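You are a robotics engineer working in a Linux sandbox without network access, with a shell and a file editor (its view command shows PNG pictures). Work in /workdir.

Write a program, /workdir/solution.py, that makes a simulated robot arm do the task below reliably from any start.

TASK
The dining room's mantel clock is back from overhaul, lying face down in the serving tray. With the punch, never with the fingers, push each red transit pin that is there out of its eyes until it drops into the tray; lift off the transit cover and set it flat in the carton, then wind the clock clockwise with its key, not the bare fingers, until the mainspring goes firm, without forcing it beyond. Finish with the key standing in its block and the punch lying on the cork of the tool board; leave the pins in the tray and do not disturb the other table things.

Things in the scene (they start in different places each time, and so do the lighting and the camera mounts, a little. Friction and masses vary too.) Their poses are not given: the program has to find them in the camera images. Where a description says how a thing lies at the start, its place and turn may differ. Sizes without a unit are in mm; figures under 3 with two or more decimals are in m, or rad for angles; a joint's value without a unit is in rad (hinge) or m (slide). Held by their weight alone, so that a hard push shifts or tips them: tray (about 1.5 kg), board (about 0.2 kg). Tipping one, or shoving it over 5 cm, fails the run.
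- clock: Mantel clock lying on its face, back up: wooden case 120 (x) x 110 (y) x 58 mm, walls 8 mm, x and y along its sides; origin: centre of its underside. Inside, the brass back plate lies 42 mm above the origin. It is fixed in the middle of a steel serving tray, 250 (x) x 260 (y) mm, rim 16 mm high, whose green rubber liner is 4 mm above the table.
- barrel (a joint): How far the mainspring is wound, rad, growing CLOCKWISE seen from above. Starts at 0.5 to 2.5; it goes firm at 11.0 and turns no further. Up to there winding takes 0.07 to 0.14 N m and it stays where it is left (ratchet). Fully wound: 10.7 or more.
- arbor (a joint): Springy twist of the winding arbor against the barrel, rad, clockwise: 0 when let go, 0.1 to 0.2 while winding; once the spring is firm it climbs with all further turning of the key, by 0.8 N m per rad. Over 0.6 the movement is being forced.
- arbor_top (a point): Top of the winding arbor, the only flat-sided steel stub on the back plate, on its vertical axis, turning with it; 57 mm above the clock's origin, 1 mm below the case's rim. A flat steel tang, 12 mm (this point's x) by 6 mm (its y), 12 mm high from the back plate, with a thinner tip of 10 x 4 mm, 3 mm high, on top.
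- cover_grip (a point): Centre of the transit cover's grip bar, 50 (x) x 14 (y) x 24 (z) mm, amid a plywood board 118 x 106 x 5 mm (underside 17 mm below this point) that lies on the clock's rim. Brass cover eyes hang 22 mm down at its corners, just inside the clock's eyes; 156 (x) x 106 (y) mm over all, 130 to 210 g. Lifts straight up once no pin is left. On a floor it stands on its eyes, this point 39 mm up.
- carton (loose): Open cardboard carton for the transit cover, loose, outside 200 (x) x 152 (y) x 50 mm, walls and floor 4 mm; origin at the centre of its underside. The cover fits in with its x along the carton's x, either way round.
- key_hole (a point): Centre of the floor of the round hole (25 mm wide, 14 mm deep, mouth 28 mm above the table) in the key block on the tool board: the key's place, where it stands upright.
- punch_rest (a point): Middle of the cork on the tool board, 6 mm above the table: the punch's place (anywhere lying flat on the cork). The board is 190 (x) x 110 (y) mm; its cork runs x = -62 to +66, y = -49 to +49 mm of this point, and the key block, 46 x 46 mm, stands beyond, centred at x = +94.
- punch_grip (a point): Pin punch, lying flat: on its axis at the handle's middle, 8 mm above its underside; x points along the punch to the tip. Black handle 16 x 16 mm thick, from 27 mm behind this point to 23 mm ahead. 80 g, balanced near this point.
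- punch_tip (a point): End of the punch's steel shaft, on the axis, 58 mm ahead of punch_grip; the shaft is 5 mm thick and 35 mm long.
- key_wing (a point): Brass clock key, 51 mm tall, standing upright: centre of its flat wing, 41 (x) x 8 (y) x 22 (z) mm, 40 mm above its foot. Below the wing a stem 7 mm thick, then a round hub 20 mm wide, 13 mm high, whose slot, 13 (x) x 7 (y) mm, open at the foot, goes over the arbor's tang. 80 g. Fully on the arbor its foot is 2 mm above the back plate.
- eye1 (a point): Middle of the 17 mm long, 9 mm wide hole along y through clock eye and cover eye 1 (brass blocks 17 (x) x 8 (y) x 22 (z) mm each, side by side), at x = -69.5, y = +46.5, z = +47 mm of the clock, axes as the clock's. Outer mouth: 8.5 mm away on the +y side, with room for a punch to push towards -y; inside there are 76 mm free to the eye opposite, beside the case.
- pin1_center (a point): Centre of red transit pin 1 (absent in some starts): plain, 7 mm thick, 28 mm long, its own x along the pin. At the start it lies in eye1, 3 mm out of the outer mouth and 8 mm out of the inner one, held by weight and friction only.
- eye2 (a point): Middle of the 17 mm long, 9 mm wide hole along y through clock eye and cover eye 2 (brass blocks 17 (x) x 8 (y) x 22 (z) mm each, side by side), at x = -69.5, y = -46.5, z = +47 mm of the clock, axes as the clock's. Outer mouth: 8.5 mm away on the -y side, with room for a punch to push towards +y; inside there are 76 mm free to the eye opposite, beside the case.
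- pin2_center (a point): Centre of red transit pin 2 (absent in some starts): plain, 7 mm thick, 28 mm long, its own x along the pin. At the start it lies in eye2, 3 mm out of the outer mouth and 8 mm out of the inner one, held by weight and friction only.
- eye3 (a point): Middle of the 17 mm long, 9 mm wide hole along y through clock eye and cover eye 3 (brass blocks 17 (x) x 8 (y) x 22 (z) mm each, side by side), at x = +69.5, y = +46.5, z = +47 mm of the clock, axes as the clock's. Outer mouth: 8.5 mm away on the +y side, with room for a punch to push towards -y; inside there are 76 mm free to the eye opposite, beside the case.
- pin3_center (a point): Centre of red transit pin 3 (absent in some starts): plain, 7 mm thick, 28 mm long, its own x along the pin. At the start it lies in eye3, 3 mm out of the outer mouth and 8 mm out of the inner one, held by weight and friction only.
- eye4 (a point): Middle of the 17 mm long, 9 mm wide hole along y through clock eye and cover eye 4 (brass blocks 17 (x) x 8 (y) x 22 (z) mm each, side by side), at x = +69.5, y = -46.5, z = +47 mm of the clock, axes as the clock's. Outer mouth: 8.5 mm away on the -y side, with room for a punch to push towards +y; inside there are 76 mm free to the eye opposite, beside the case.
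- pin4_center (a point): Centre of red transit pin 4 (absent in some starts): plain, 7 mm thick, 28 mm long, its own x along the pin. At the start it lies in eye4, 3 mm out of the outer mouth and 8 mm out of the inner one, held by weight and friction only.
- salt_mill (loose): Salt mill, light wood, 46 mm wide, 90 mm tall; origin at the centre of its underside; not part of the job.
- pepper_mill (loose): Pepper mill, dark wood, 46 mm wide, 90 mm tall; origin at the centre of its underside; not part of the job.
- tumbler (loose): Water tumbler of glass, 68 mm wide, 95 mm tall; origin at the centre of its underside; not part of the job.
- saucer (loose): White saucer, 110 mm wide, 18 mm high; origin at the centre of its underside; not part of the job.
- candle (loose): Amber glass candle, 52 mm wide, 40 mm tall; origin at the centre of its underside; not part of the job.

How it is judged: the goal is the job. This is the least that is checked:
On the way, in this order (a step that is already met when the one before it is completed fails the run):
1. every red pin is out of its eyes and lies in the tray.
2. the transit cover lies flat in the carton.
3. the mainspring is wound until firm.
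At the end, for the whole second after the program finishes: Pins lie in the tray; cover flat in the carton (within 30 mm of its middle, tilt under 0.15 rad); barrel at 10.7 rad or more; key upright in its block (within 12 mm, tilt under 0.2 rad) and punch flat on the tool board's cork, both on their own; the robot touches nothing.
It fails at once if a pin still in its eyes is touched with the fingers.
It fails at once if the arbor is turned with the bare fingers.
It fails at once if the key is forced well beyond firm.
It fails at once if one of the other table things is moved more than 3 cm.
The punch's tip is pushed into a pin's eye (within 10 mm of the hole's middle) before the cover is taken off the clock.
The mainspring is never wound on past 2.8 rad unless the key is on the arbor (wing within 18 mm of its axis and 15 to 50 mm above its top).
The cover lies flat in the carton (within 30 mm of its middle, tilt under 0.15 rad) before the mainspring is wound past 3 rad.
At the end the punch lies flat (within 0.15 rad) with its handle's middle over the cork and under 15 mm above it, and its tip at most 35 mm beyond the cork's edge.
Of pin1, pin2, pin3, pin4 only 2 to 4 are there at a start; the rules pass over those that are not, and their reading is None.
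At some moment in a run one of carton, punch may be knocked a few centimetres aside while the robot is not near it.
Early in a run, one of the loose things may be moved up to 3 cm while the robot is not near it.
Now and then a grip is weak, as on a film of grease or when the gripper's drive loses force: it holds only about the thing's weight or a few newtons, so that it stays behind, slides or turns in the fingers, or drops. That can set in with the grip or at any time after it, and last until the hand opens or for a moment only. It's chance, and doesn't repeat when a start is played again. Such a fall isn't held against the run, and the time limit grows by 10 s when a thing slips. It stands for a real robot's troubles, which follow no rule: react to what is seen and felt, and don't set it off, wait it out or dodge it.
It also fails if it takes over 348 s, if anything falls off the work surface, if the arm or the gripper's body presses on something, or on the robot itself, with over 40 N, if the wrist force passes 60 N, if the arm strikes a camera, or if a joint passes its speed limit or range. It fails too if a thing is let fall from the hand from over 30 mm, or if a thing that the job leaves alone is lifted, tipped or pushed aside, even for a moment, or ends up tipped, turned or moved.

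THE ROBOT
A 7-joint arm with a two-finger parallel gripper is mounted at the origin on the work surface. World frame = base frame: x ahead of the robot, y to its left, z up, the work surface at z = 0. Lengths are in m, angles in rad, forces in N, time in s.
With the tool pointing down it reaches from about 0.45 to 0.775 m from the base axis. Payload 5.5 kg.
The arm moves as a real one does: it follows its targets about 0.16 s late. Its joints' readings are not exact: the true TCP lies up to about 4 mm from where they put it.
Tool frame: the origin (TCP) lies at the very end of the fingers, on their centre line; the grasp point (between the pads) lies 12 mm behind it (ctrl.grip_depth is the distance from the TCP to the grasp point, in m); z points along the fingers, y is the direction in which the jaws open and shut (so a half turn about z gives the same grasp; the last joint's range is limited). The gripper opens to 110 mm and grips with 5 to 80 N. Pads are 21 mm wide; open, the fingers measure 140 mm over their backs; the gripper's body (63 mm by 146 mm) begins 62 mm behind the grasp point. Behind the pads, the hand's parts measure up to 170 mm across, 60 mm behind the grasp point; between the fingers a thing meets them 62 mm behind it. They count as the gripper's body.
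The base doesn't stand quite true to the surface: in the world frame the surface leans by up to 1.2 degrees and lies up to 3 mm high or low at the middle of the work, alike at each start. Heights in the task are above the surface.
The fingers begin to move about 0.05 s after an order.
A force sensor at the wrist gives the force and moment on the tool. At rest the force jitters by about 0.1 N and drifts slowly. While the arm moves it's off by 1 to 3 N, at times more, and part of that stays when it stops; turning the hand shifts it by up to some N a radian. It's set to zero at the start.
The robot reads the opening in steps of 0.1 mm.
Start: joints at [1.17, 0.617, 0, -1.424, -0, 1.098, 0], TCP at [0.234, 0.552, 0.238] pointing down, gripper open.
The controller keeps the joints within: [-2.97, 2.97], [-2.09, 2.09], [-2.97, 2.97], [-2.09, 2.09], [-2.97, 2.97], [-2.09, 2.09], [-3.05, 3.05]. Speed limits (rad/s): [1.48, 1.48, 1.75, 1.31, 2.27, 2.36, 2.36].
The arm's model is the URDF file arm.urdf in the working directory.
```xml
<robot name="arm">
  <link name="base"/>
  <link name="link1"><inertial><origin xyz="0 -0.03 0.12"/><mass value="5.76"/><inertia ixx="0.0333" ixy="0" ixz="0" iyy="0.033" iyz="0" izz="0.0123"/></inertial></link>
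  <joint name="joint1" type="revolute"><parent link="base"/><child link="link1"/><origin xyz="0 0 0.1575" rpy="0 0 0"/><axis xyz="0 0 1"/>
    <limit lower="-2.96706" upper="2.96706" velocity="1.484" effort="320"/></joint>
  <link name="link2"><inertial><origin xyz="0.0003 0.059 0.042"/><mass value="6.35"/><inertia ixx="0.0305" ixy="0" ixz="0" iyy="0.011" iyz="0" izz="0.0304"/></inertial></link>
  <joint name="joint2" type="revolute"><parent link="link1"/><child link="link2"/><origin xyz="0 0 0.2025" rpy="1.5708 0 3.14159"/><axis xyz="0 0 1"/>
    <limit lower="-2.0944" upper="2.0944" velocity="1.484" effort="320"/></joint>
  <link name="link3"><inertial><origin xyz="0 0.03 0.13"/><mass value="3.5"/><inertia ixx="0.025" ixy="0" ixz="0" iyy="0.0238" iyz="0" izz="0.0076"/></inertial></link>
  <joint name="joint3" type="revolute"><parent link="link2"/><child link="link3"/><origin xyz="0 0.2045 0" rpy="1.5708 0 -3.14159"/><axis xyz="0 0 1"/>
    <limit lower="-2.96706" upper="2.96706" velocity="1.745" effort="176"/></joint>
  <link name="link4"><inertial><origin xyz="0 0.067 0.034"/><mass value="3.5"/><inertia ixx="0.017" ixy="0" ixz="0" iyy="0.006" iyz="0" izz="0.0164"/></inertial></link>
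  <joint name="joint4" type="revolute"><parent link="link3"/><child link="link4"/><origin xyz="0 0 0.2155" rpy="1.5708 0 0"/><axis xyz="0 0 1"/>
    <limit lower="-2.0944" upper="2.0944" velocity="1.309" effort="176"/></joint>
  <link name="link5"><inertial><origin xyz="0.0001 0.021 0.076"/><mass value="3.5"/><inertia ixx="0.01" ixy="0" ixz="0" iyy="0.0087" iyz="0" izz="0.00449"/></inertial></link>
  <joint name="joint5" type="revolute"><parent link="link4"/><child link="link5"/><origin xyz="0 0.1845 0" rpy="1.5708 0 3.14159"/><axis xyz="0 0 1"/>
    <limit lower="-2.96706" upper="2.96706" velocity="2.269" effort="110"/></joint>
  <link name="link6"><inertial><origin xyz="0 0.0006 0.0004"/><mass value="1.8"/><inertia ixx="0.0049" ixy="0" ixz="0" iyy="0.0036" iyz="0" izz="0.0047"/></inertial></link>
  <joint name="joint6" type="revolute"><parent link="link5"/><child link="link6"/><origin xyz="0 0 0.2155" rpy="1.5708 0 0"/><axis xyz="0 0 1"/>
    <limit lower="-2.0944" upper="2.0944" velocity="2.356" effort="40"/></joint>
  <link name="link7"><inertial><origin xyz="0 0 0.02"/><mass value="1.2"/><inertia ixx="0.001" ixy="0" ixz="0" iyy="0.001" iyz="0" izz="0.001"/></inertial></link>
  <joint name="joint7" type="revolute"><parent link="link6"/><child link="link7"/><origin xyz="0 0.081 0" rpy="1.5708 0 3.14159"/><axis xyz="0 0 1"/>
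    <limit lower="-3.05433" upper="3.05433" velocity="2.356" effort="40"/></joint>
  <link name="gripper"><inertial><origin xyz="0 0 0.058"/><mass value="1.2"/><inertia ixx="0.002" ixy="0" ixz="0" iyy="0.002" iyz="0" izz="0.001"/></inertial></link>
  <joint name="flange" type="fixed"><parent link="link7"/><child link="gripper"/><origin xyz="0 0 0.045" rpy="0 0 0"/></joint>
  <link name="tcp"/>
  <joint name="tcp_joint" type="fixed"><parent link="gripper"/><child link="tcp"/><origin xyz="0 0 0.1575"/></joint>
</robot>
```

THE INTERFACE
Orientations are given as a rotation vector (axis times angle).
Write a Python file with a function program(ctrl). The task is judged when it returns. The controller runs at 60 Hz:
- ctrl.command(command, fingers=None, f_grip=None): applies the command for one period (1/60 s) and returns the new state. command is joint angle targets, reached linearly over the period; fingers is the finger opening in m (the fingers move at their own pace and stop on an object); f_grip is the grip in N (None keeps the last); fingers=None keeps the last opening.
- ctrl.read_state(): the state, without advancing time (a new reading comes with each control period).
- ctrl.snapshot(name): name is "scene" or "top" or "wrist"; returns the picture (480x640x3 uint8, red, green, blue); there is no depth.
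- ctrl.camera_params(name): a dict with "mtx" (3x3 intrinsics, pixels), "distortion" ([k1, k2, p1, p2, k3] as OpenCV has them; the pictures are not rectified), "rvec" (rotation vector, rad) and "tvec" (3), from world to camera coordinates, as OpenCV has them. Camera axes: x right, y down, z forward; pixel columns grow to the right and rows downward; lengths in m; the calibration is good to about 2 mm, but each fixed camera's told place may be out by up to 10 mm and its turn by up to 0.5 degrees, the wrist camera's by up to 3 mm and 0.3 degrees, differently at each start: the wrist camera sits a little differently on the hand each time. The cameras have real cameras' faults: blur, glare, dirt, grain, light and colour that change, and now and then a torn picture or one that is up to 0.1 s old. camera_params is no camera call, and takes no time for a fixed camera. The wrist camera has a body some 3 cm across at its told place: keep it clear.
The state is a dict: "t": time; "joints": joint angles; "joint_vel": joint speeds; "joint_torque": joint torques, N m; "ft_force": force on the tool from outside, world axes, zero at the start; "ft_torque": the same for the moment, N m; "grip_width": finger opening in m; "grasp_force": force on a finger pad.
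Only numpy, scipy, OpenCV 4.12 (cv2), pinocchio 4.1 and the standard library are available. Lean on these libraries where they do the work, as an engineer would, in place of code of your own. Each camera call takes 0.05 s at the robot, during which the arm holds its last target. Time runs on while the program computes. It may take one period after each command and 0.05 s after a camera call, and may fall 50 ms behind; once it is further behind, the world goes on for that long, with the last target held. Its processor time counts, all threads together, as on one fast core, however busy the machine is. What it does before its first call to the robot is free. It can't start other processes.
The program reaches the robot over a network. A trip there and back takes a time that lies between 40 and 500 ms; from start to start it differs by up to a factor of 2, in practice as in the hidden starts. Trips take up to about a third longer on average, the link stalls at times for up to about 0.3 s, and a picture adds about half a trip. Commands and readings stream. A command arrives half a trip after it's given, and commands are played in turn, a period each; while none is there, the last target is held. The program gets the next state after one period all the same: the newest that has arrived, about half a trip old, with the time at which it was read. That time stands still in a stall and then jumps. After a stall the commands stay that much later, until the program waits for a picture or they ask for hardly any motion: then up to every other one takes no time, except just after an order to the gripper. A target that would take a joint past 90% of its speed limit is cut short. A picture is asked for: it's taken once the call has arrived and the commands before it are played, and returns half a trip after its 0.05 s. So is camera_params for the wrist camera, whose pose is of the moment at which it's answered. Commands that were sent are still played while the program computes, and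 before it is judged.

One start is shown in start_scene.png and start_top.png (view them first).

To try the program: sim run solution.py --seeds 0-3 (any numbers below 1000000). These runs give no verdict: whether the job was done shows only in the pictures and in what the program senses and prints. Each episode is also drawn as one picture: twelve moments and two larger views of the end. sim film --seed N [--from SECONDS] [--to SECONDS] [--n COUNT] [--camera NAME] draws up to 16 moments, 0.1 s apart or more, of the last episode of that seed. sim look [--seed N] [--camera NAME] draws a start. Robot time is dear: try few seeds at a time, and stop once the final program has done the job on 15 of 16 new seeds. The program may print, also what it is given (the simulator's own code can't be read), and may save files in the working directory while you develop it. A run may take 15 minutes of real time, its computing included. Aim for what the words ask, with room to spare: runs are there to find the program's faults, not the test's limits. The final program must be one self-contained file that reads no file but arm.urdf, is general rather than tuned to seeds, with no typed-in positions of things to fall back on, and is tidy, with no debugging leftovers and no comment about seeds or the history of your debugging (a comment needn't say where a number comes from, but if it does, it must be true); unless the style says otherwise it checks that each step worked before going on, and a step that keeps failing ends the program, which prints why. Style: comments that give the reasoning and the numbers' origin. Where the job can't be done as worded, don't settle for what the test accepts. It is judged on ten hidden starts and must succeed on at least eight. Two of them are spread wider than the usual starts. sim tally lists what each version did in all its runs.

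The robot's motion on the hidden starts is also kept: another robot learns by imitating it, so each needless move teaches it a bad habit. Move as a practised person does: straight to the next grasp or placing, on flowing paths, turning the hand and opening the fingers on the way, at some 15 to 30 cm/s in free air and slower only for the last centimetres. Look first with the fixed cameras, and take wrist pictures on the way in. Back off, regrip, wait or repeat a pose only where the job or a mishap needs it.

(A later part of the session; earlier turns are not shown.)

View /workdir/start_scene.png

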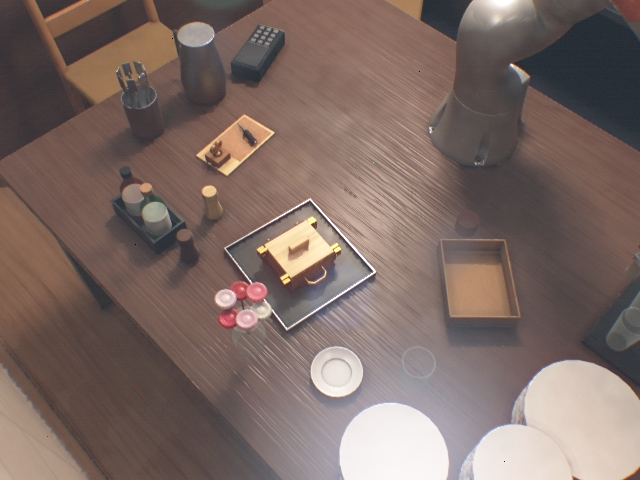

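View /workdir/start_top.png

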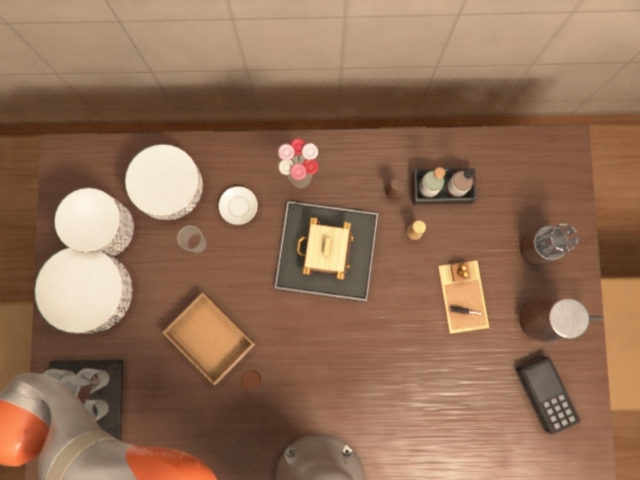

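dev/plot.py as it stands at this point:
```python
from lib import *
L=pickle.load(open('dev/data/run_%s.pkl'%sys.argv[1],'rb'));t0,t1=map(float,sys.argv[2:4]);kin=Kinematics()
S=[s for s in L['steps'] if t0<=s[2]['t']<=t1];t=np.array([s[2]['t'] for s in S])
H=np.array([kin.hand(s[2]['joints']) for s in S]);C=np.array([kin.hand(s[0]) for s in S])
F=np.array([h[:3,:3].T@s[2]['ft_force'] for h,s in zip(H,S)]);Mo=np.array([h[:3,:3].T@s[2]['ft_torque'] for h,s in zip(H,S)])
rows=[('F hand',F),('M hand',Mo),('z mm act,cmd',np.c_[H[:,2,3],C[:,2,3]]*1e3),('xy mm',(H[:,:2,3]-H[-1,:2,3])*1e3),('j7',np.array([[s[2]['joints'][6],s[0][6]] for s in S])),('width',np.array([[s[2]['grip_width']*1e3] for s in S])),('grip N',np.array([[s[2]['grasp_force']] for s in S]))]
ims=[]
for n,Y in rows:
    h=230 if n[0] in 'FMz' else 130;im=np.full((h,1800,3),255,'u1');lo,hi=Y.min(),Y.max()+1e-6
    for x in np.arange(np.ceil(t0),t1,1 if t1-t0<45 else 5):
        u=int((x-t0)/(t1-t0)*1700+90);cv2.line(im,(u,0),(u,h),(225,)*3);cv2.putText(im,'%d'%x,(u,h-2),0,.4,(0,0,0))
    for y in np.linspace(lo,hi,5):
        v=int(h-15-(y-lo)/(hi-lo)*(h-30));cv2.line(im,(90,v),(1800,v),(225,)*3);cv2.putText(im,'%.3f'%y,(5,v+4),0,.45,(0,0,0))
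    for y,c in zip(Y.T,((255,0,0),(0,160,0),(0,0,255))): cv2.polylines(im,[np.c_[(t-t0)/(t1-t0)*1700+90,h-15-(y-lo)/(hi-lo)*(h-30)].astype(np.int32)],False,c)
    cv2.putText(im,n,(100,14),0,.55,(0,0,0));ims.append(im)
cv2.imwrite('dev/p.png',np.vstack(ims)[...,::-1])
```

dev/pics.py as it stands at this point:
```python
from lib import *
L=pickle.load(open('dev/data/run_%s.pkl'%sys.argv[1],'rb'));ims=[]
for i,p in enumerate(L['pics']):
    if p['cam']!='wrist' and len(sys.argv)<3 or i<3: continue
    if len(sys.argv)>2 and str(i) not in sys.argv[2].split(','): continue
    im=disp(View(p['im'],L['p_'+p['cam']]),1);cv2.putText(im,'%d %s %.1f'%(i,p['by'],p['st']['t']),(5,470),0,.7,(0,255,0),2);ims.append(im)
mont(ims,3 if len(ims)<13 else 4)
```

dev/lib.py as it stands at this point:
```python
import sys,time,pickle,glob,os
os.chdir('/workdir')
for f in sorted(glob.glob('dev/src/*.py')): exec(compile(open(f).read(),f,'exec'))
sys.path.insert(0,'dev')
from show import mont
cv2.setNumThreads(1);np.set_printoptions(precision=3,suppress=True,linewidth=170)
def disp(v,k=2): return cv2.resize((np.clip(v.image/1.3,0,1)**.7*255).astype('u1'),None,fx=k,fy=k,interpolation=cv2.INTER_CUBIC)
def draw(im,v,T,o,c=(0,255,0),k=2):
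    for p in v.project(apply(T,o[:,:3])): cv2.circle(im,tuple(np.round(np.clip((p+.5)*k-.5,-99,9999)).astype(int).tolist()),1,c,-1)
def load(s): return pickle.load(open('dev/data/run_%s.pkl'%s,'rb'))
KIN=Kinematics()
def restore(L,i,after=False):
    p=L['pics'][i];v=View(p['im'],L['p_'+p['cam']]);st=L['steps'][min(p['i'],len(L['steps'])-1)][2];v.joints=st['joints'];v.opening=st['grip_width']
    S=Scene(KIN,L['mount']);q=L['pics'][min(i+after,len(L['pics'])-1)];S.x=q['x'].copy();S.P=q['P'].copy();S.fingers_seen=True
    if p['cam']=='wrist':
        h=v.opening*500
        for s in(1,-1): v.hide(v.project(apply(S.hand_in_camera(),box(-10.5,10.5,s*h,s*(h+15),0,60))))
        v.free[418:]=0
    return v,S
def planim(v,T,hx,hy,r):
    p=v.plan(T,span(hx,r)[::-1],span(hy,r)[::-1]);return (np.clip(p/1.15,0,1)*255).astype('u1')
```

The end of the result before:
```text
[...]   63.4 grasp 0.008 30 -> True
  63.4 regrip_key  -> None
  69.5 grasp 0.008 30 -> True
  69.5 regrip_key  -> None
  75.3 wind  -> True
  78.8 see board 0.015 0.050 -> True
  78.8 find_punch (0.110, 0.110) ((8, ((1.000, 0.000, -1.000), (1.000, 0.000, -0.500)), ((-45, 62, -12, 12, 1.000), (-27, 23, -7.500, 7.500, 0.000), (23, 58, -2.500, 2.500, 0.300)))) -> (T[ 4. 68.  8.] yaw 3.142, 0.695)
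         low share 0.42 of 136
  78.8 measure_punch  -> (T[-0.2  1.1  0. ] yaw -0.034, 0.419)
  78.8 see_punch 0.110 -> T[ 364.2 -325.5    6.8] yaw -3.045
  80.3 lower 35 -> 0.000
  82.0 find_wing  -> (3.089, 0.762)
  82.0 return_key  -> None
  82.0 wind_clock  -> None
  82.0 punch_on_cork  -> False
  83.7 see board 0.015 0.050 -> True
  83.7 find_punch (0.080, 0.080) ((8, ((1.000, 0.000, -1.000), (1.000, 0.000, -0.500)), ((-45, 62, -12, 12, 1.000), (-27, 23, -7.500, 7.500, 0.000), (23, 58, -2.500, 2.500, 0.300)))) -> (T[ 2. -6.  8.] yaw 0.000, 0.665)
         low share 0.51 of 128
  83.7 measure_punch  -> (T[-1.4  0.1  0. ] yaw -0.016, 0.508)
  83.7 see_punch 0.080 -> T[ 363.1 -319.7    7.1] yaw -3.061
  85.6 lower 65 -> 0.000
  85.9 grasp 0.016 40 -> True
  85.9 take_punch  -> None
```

```bash
cd /workdir/dev; python3 plot.py 3 53 88; python3 pics.py 3; cd ..; sim film --seed 3 --from 85 --to 88 --n 12 --camera wrist
```

View /workdir/dev/p.png

View /workdir/dev/m.png

```text
picture: /workdir/pics/part_2_3.png
```

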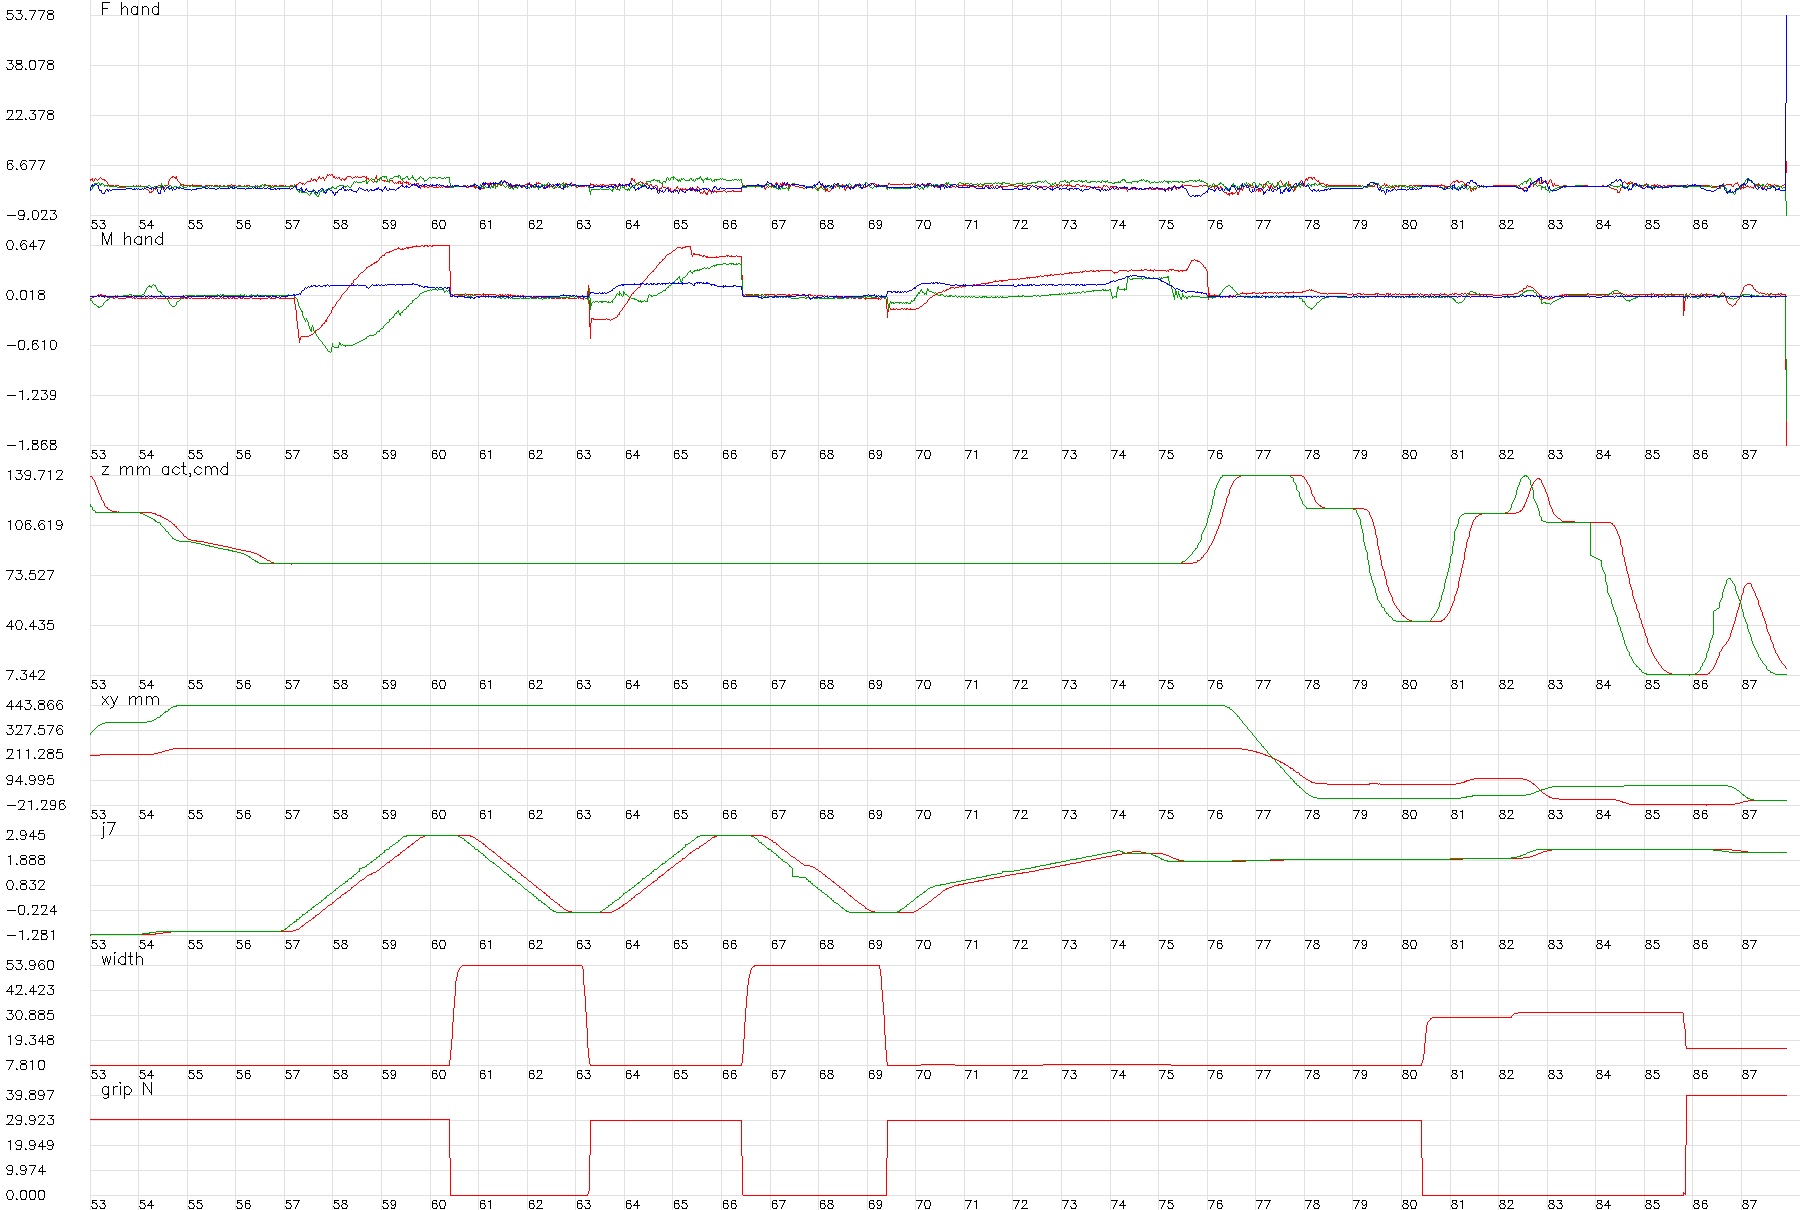

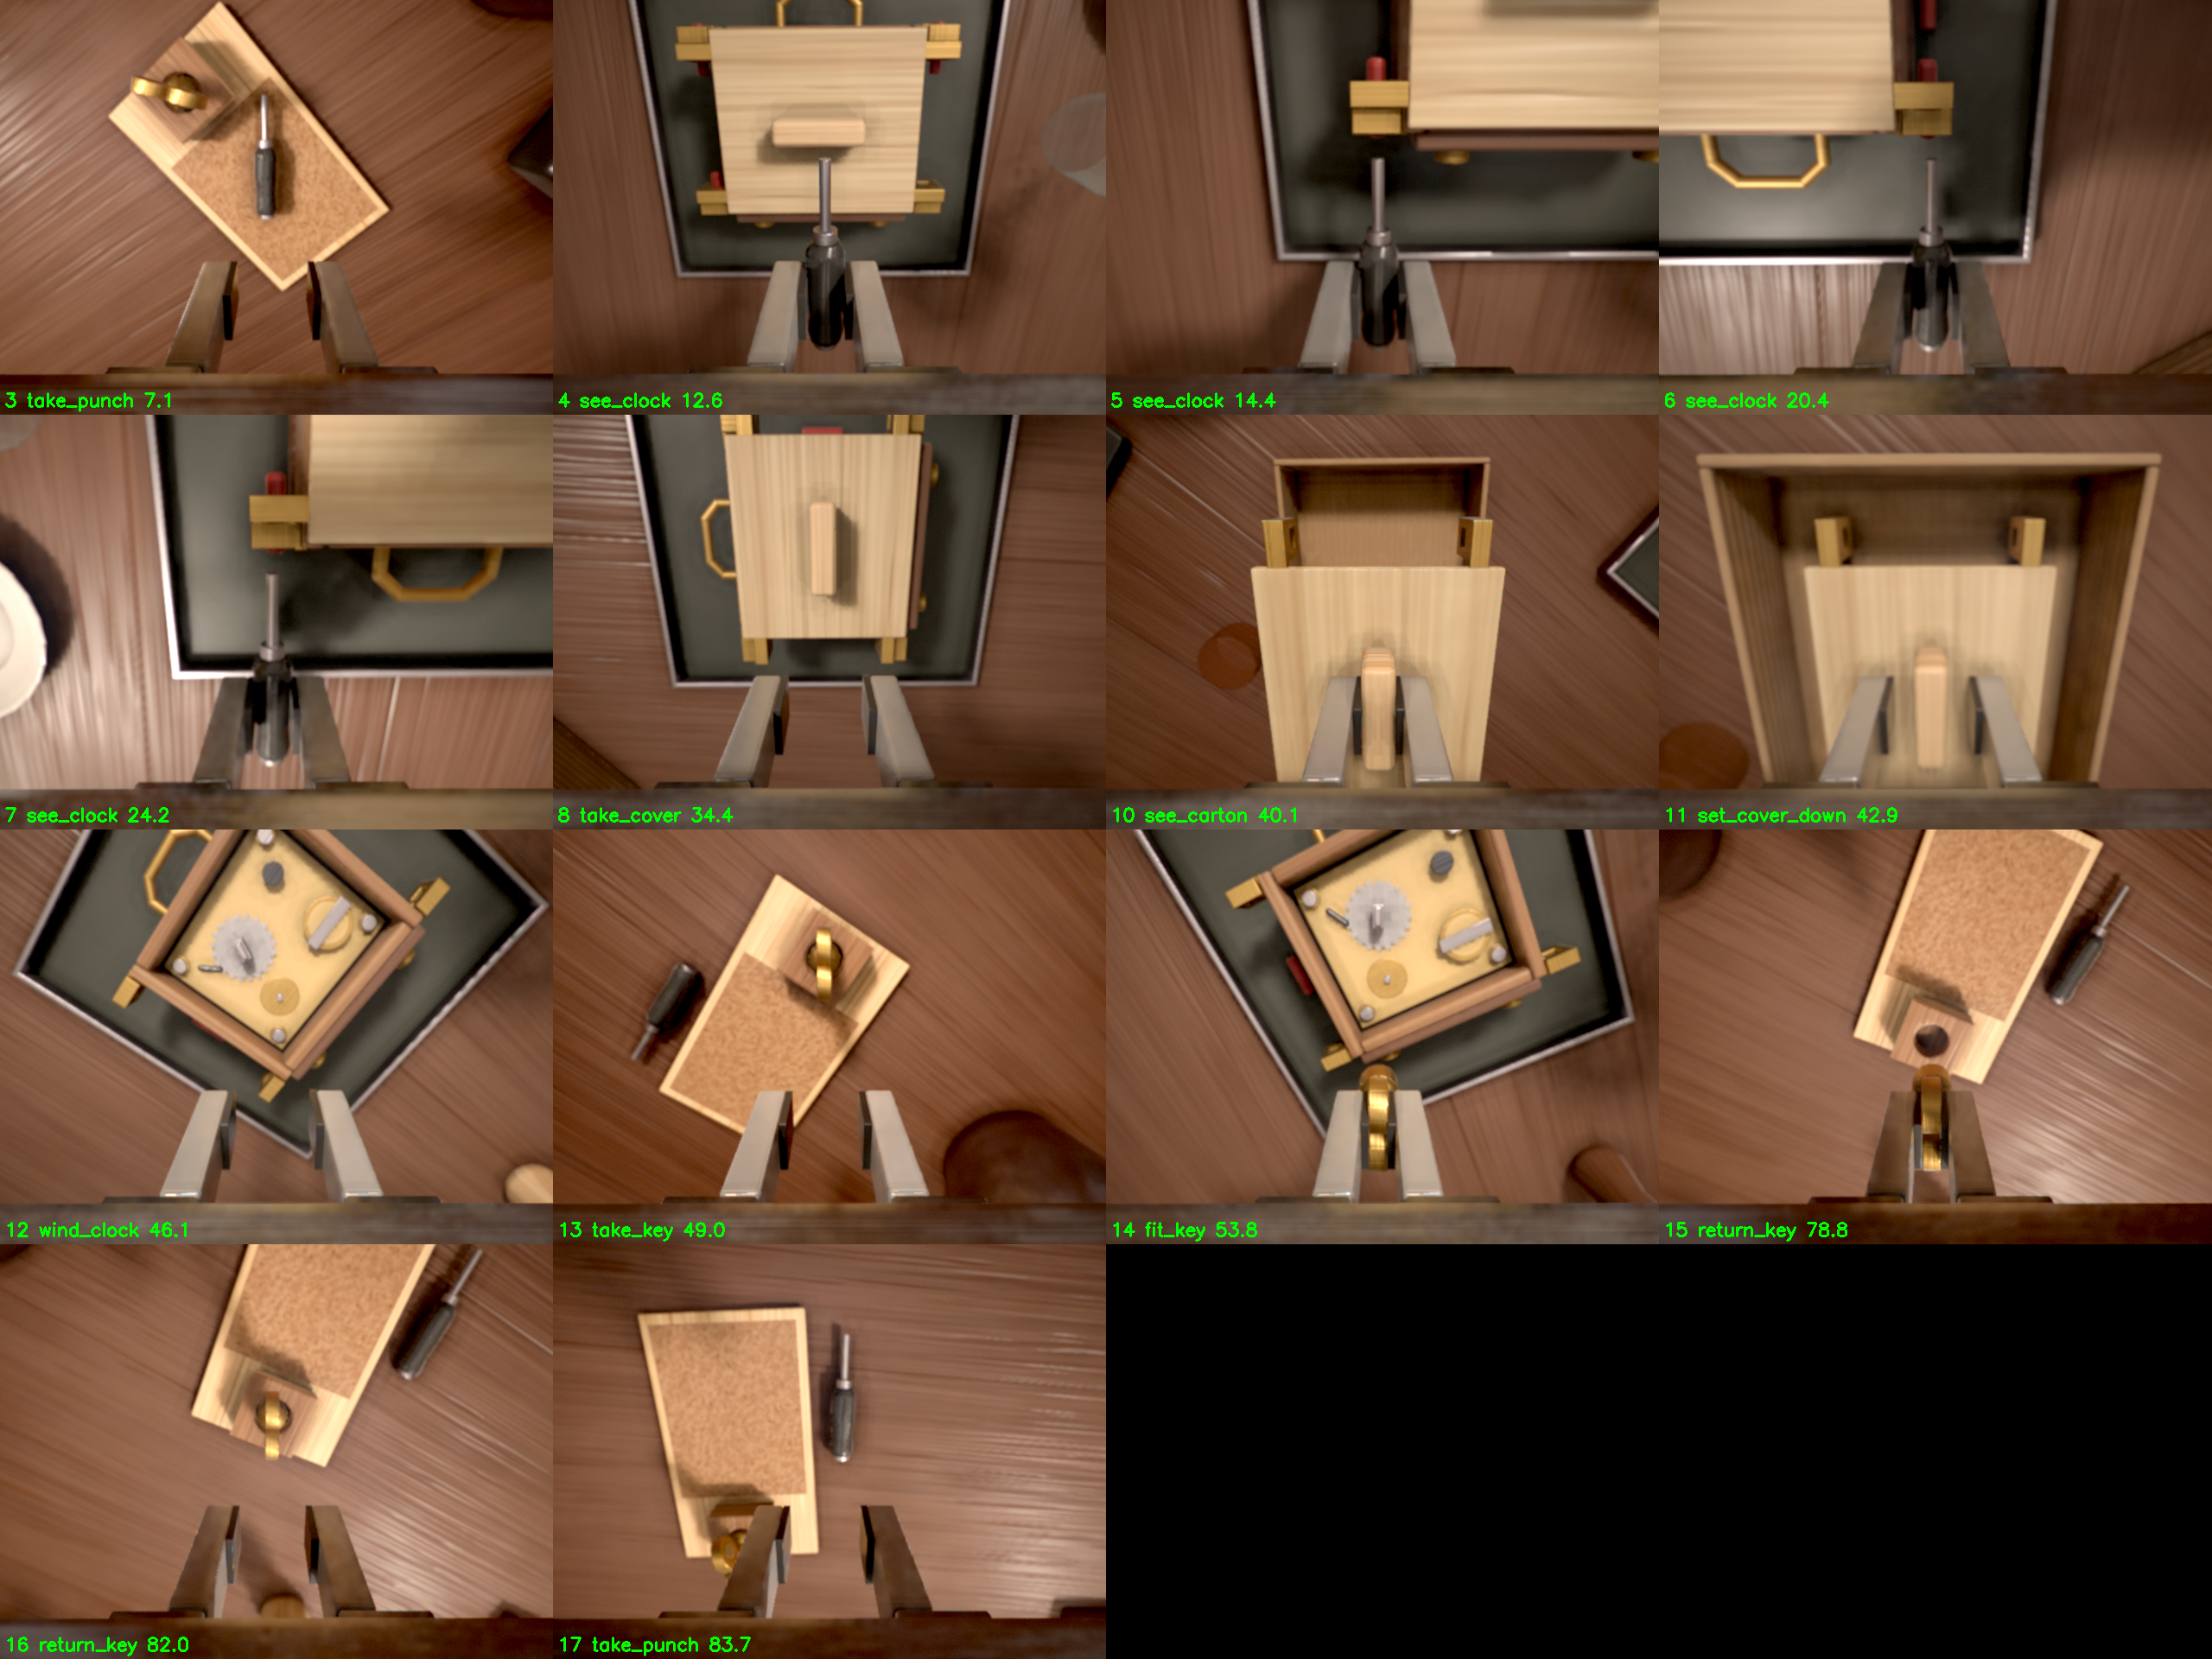

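```bash
cd /workdir/dev; python3 - <<'E'
from lib import *
L=load(3)
for q,k,s in L['steps'][-12:]: print(s['t'],KIN.hand(q)[2,3]*1e3,KIN.hand(s['joints'])[2,3]*1e3,s['ft_force'],s['grasp_force'])
for n in (0,1,2,3):
  L=load(n);g=np.array([(s['t'],s['grasp_force'],s['grip_width']*1e3) for q,k,s in L['steps']])
  print(n,[tuple(g[i+3].round(1)) for i in np.where(abs(np.diff(g[:,1]))>4)[0][:-1] if g[i+3,1]>0.5].__repr__().replace('np.float64',''))
E
```

View /workdir/pics/part_2_3.png

```text
87.725 7.7548306900726 21.714620233324126 [-0.238  0.028 -1.085] 39.85432326793671
87.7583 7.695324450709057 19.6218977261243 [-0.121 -0.259 -0.943] 39.85446810722351
87.7667 7.656649461034975 19.09293970105927 [-0.119 -0.175 -0.831] 39.854629039764404
87.7833 7.633654261072986 18.18285268298181 [-0.046  0.332 -0.798] 39.85434830188751
87.8083 7.621595718814294 16.8190737132258 [-0.082  0.113 -1.209] 39.854596853256226
87.825 7.616376973465789 15.998544460359588 [ 0.119  0.564 -1.46 ] 39.85458970069885
87.8333 7.614752929395452 15.602626589641122 [ 0.058  0.312 -1.429] 39.85453248023987
87.85 7.614493007829931 14.821412555502539 [-0.176  0.594 -1.293] 39.85452353954315
87.8667 7.614493007829931 14.09614083427671 [-0.355  0.411 -1.288] 39.85450029373169
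87.8833 7.614493007829931 13.45333907453386 [-0.552  0.283 -1.231] 39.85464155673981
87.9 7.614493007829931 12.810479696558103 [-0.175  0.084 -1.25 ] 39.854591488838196
87.925 7.614493007829931 11.959759249639518 [-8.524  7.284 53.909] 39.88788664340973
0 [((7.9), (50.0), (15.6)), ((33.3), (0.5), (24.3)), ((37.4), (40.0), (13.8))]
1 [((8.8), (49.6), (15.6)), ((8.8), (49.6), (15.6)), ((43.9), (40.0), (13.8)), ((58.1), (40.0), (7.8))]
2 [((10.0), (49.2), (15.8)), ((44.4), (40.0), (13.8)), ((58.8), (40.0), (7.8))]
3 [((9.3), (40.0), (15.8)), ((12.1), (19.0), (15.9)), ((12.2), (15.4), (15.9)), ((36.5), (25.0), (13.9)), ((36.5), (25.0), (13.9)), ((50.8), (30.0), (7.8)), ((63.3), (29.9), (7.8)), ((66.4), (0.7), (10.9)), ((69.4), (29.9), (7.8))]
```

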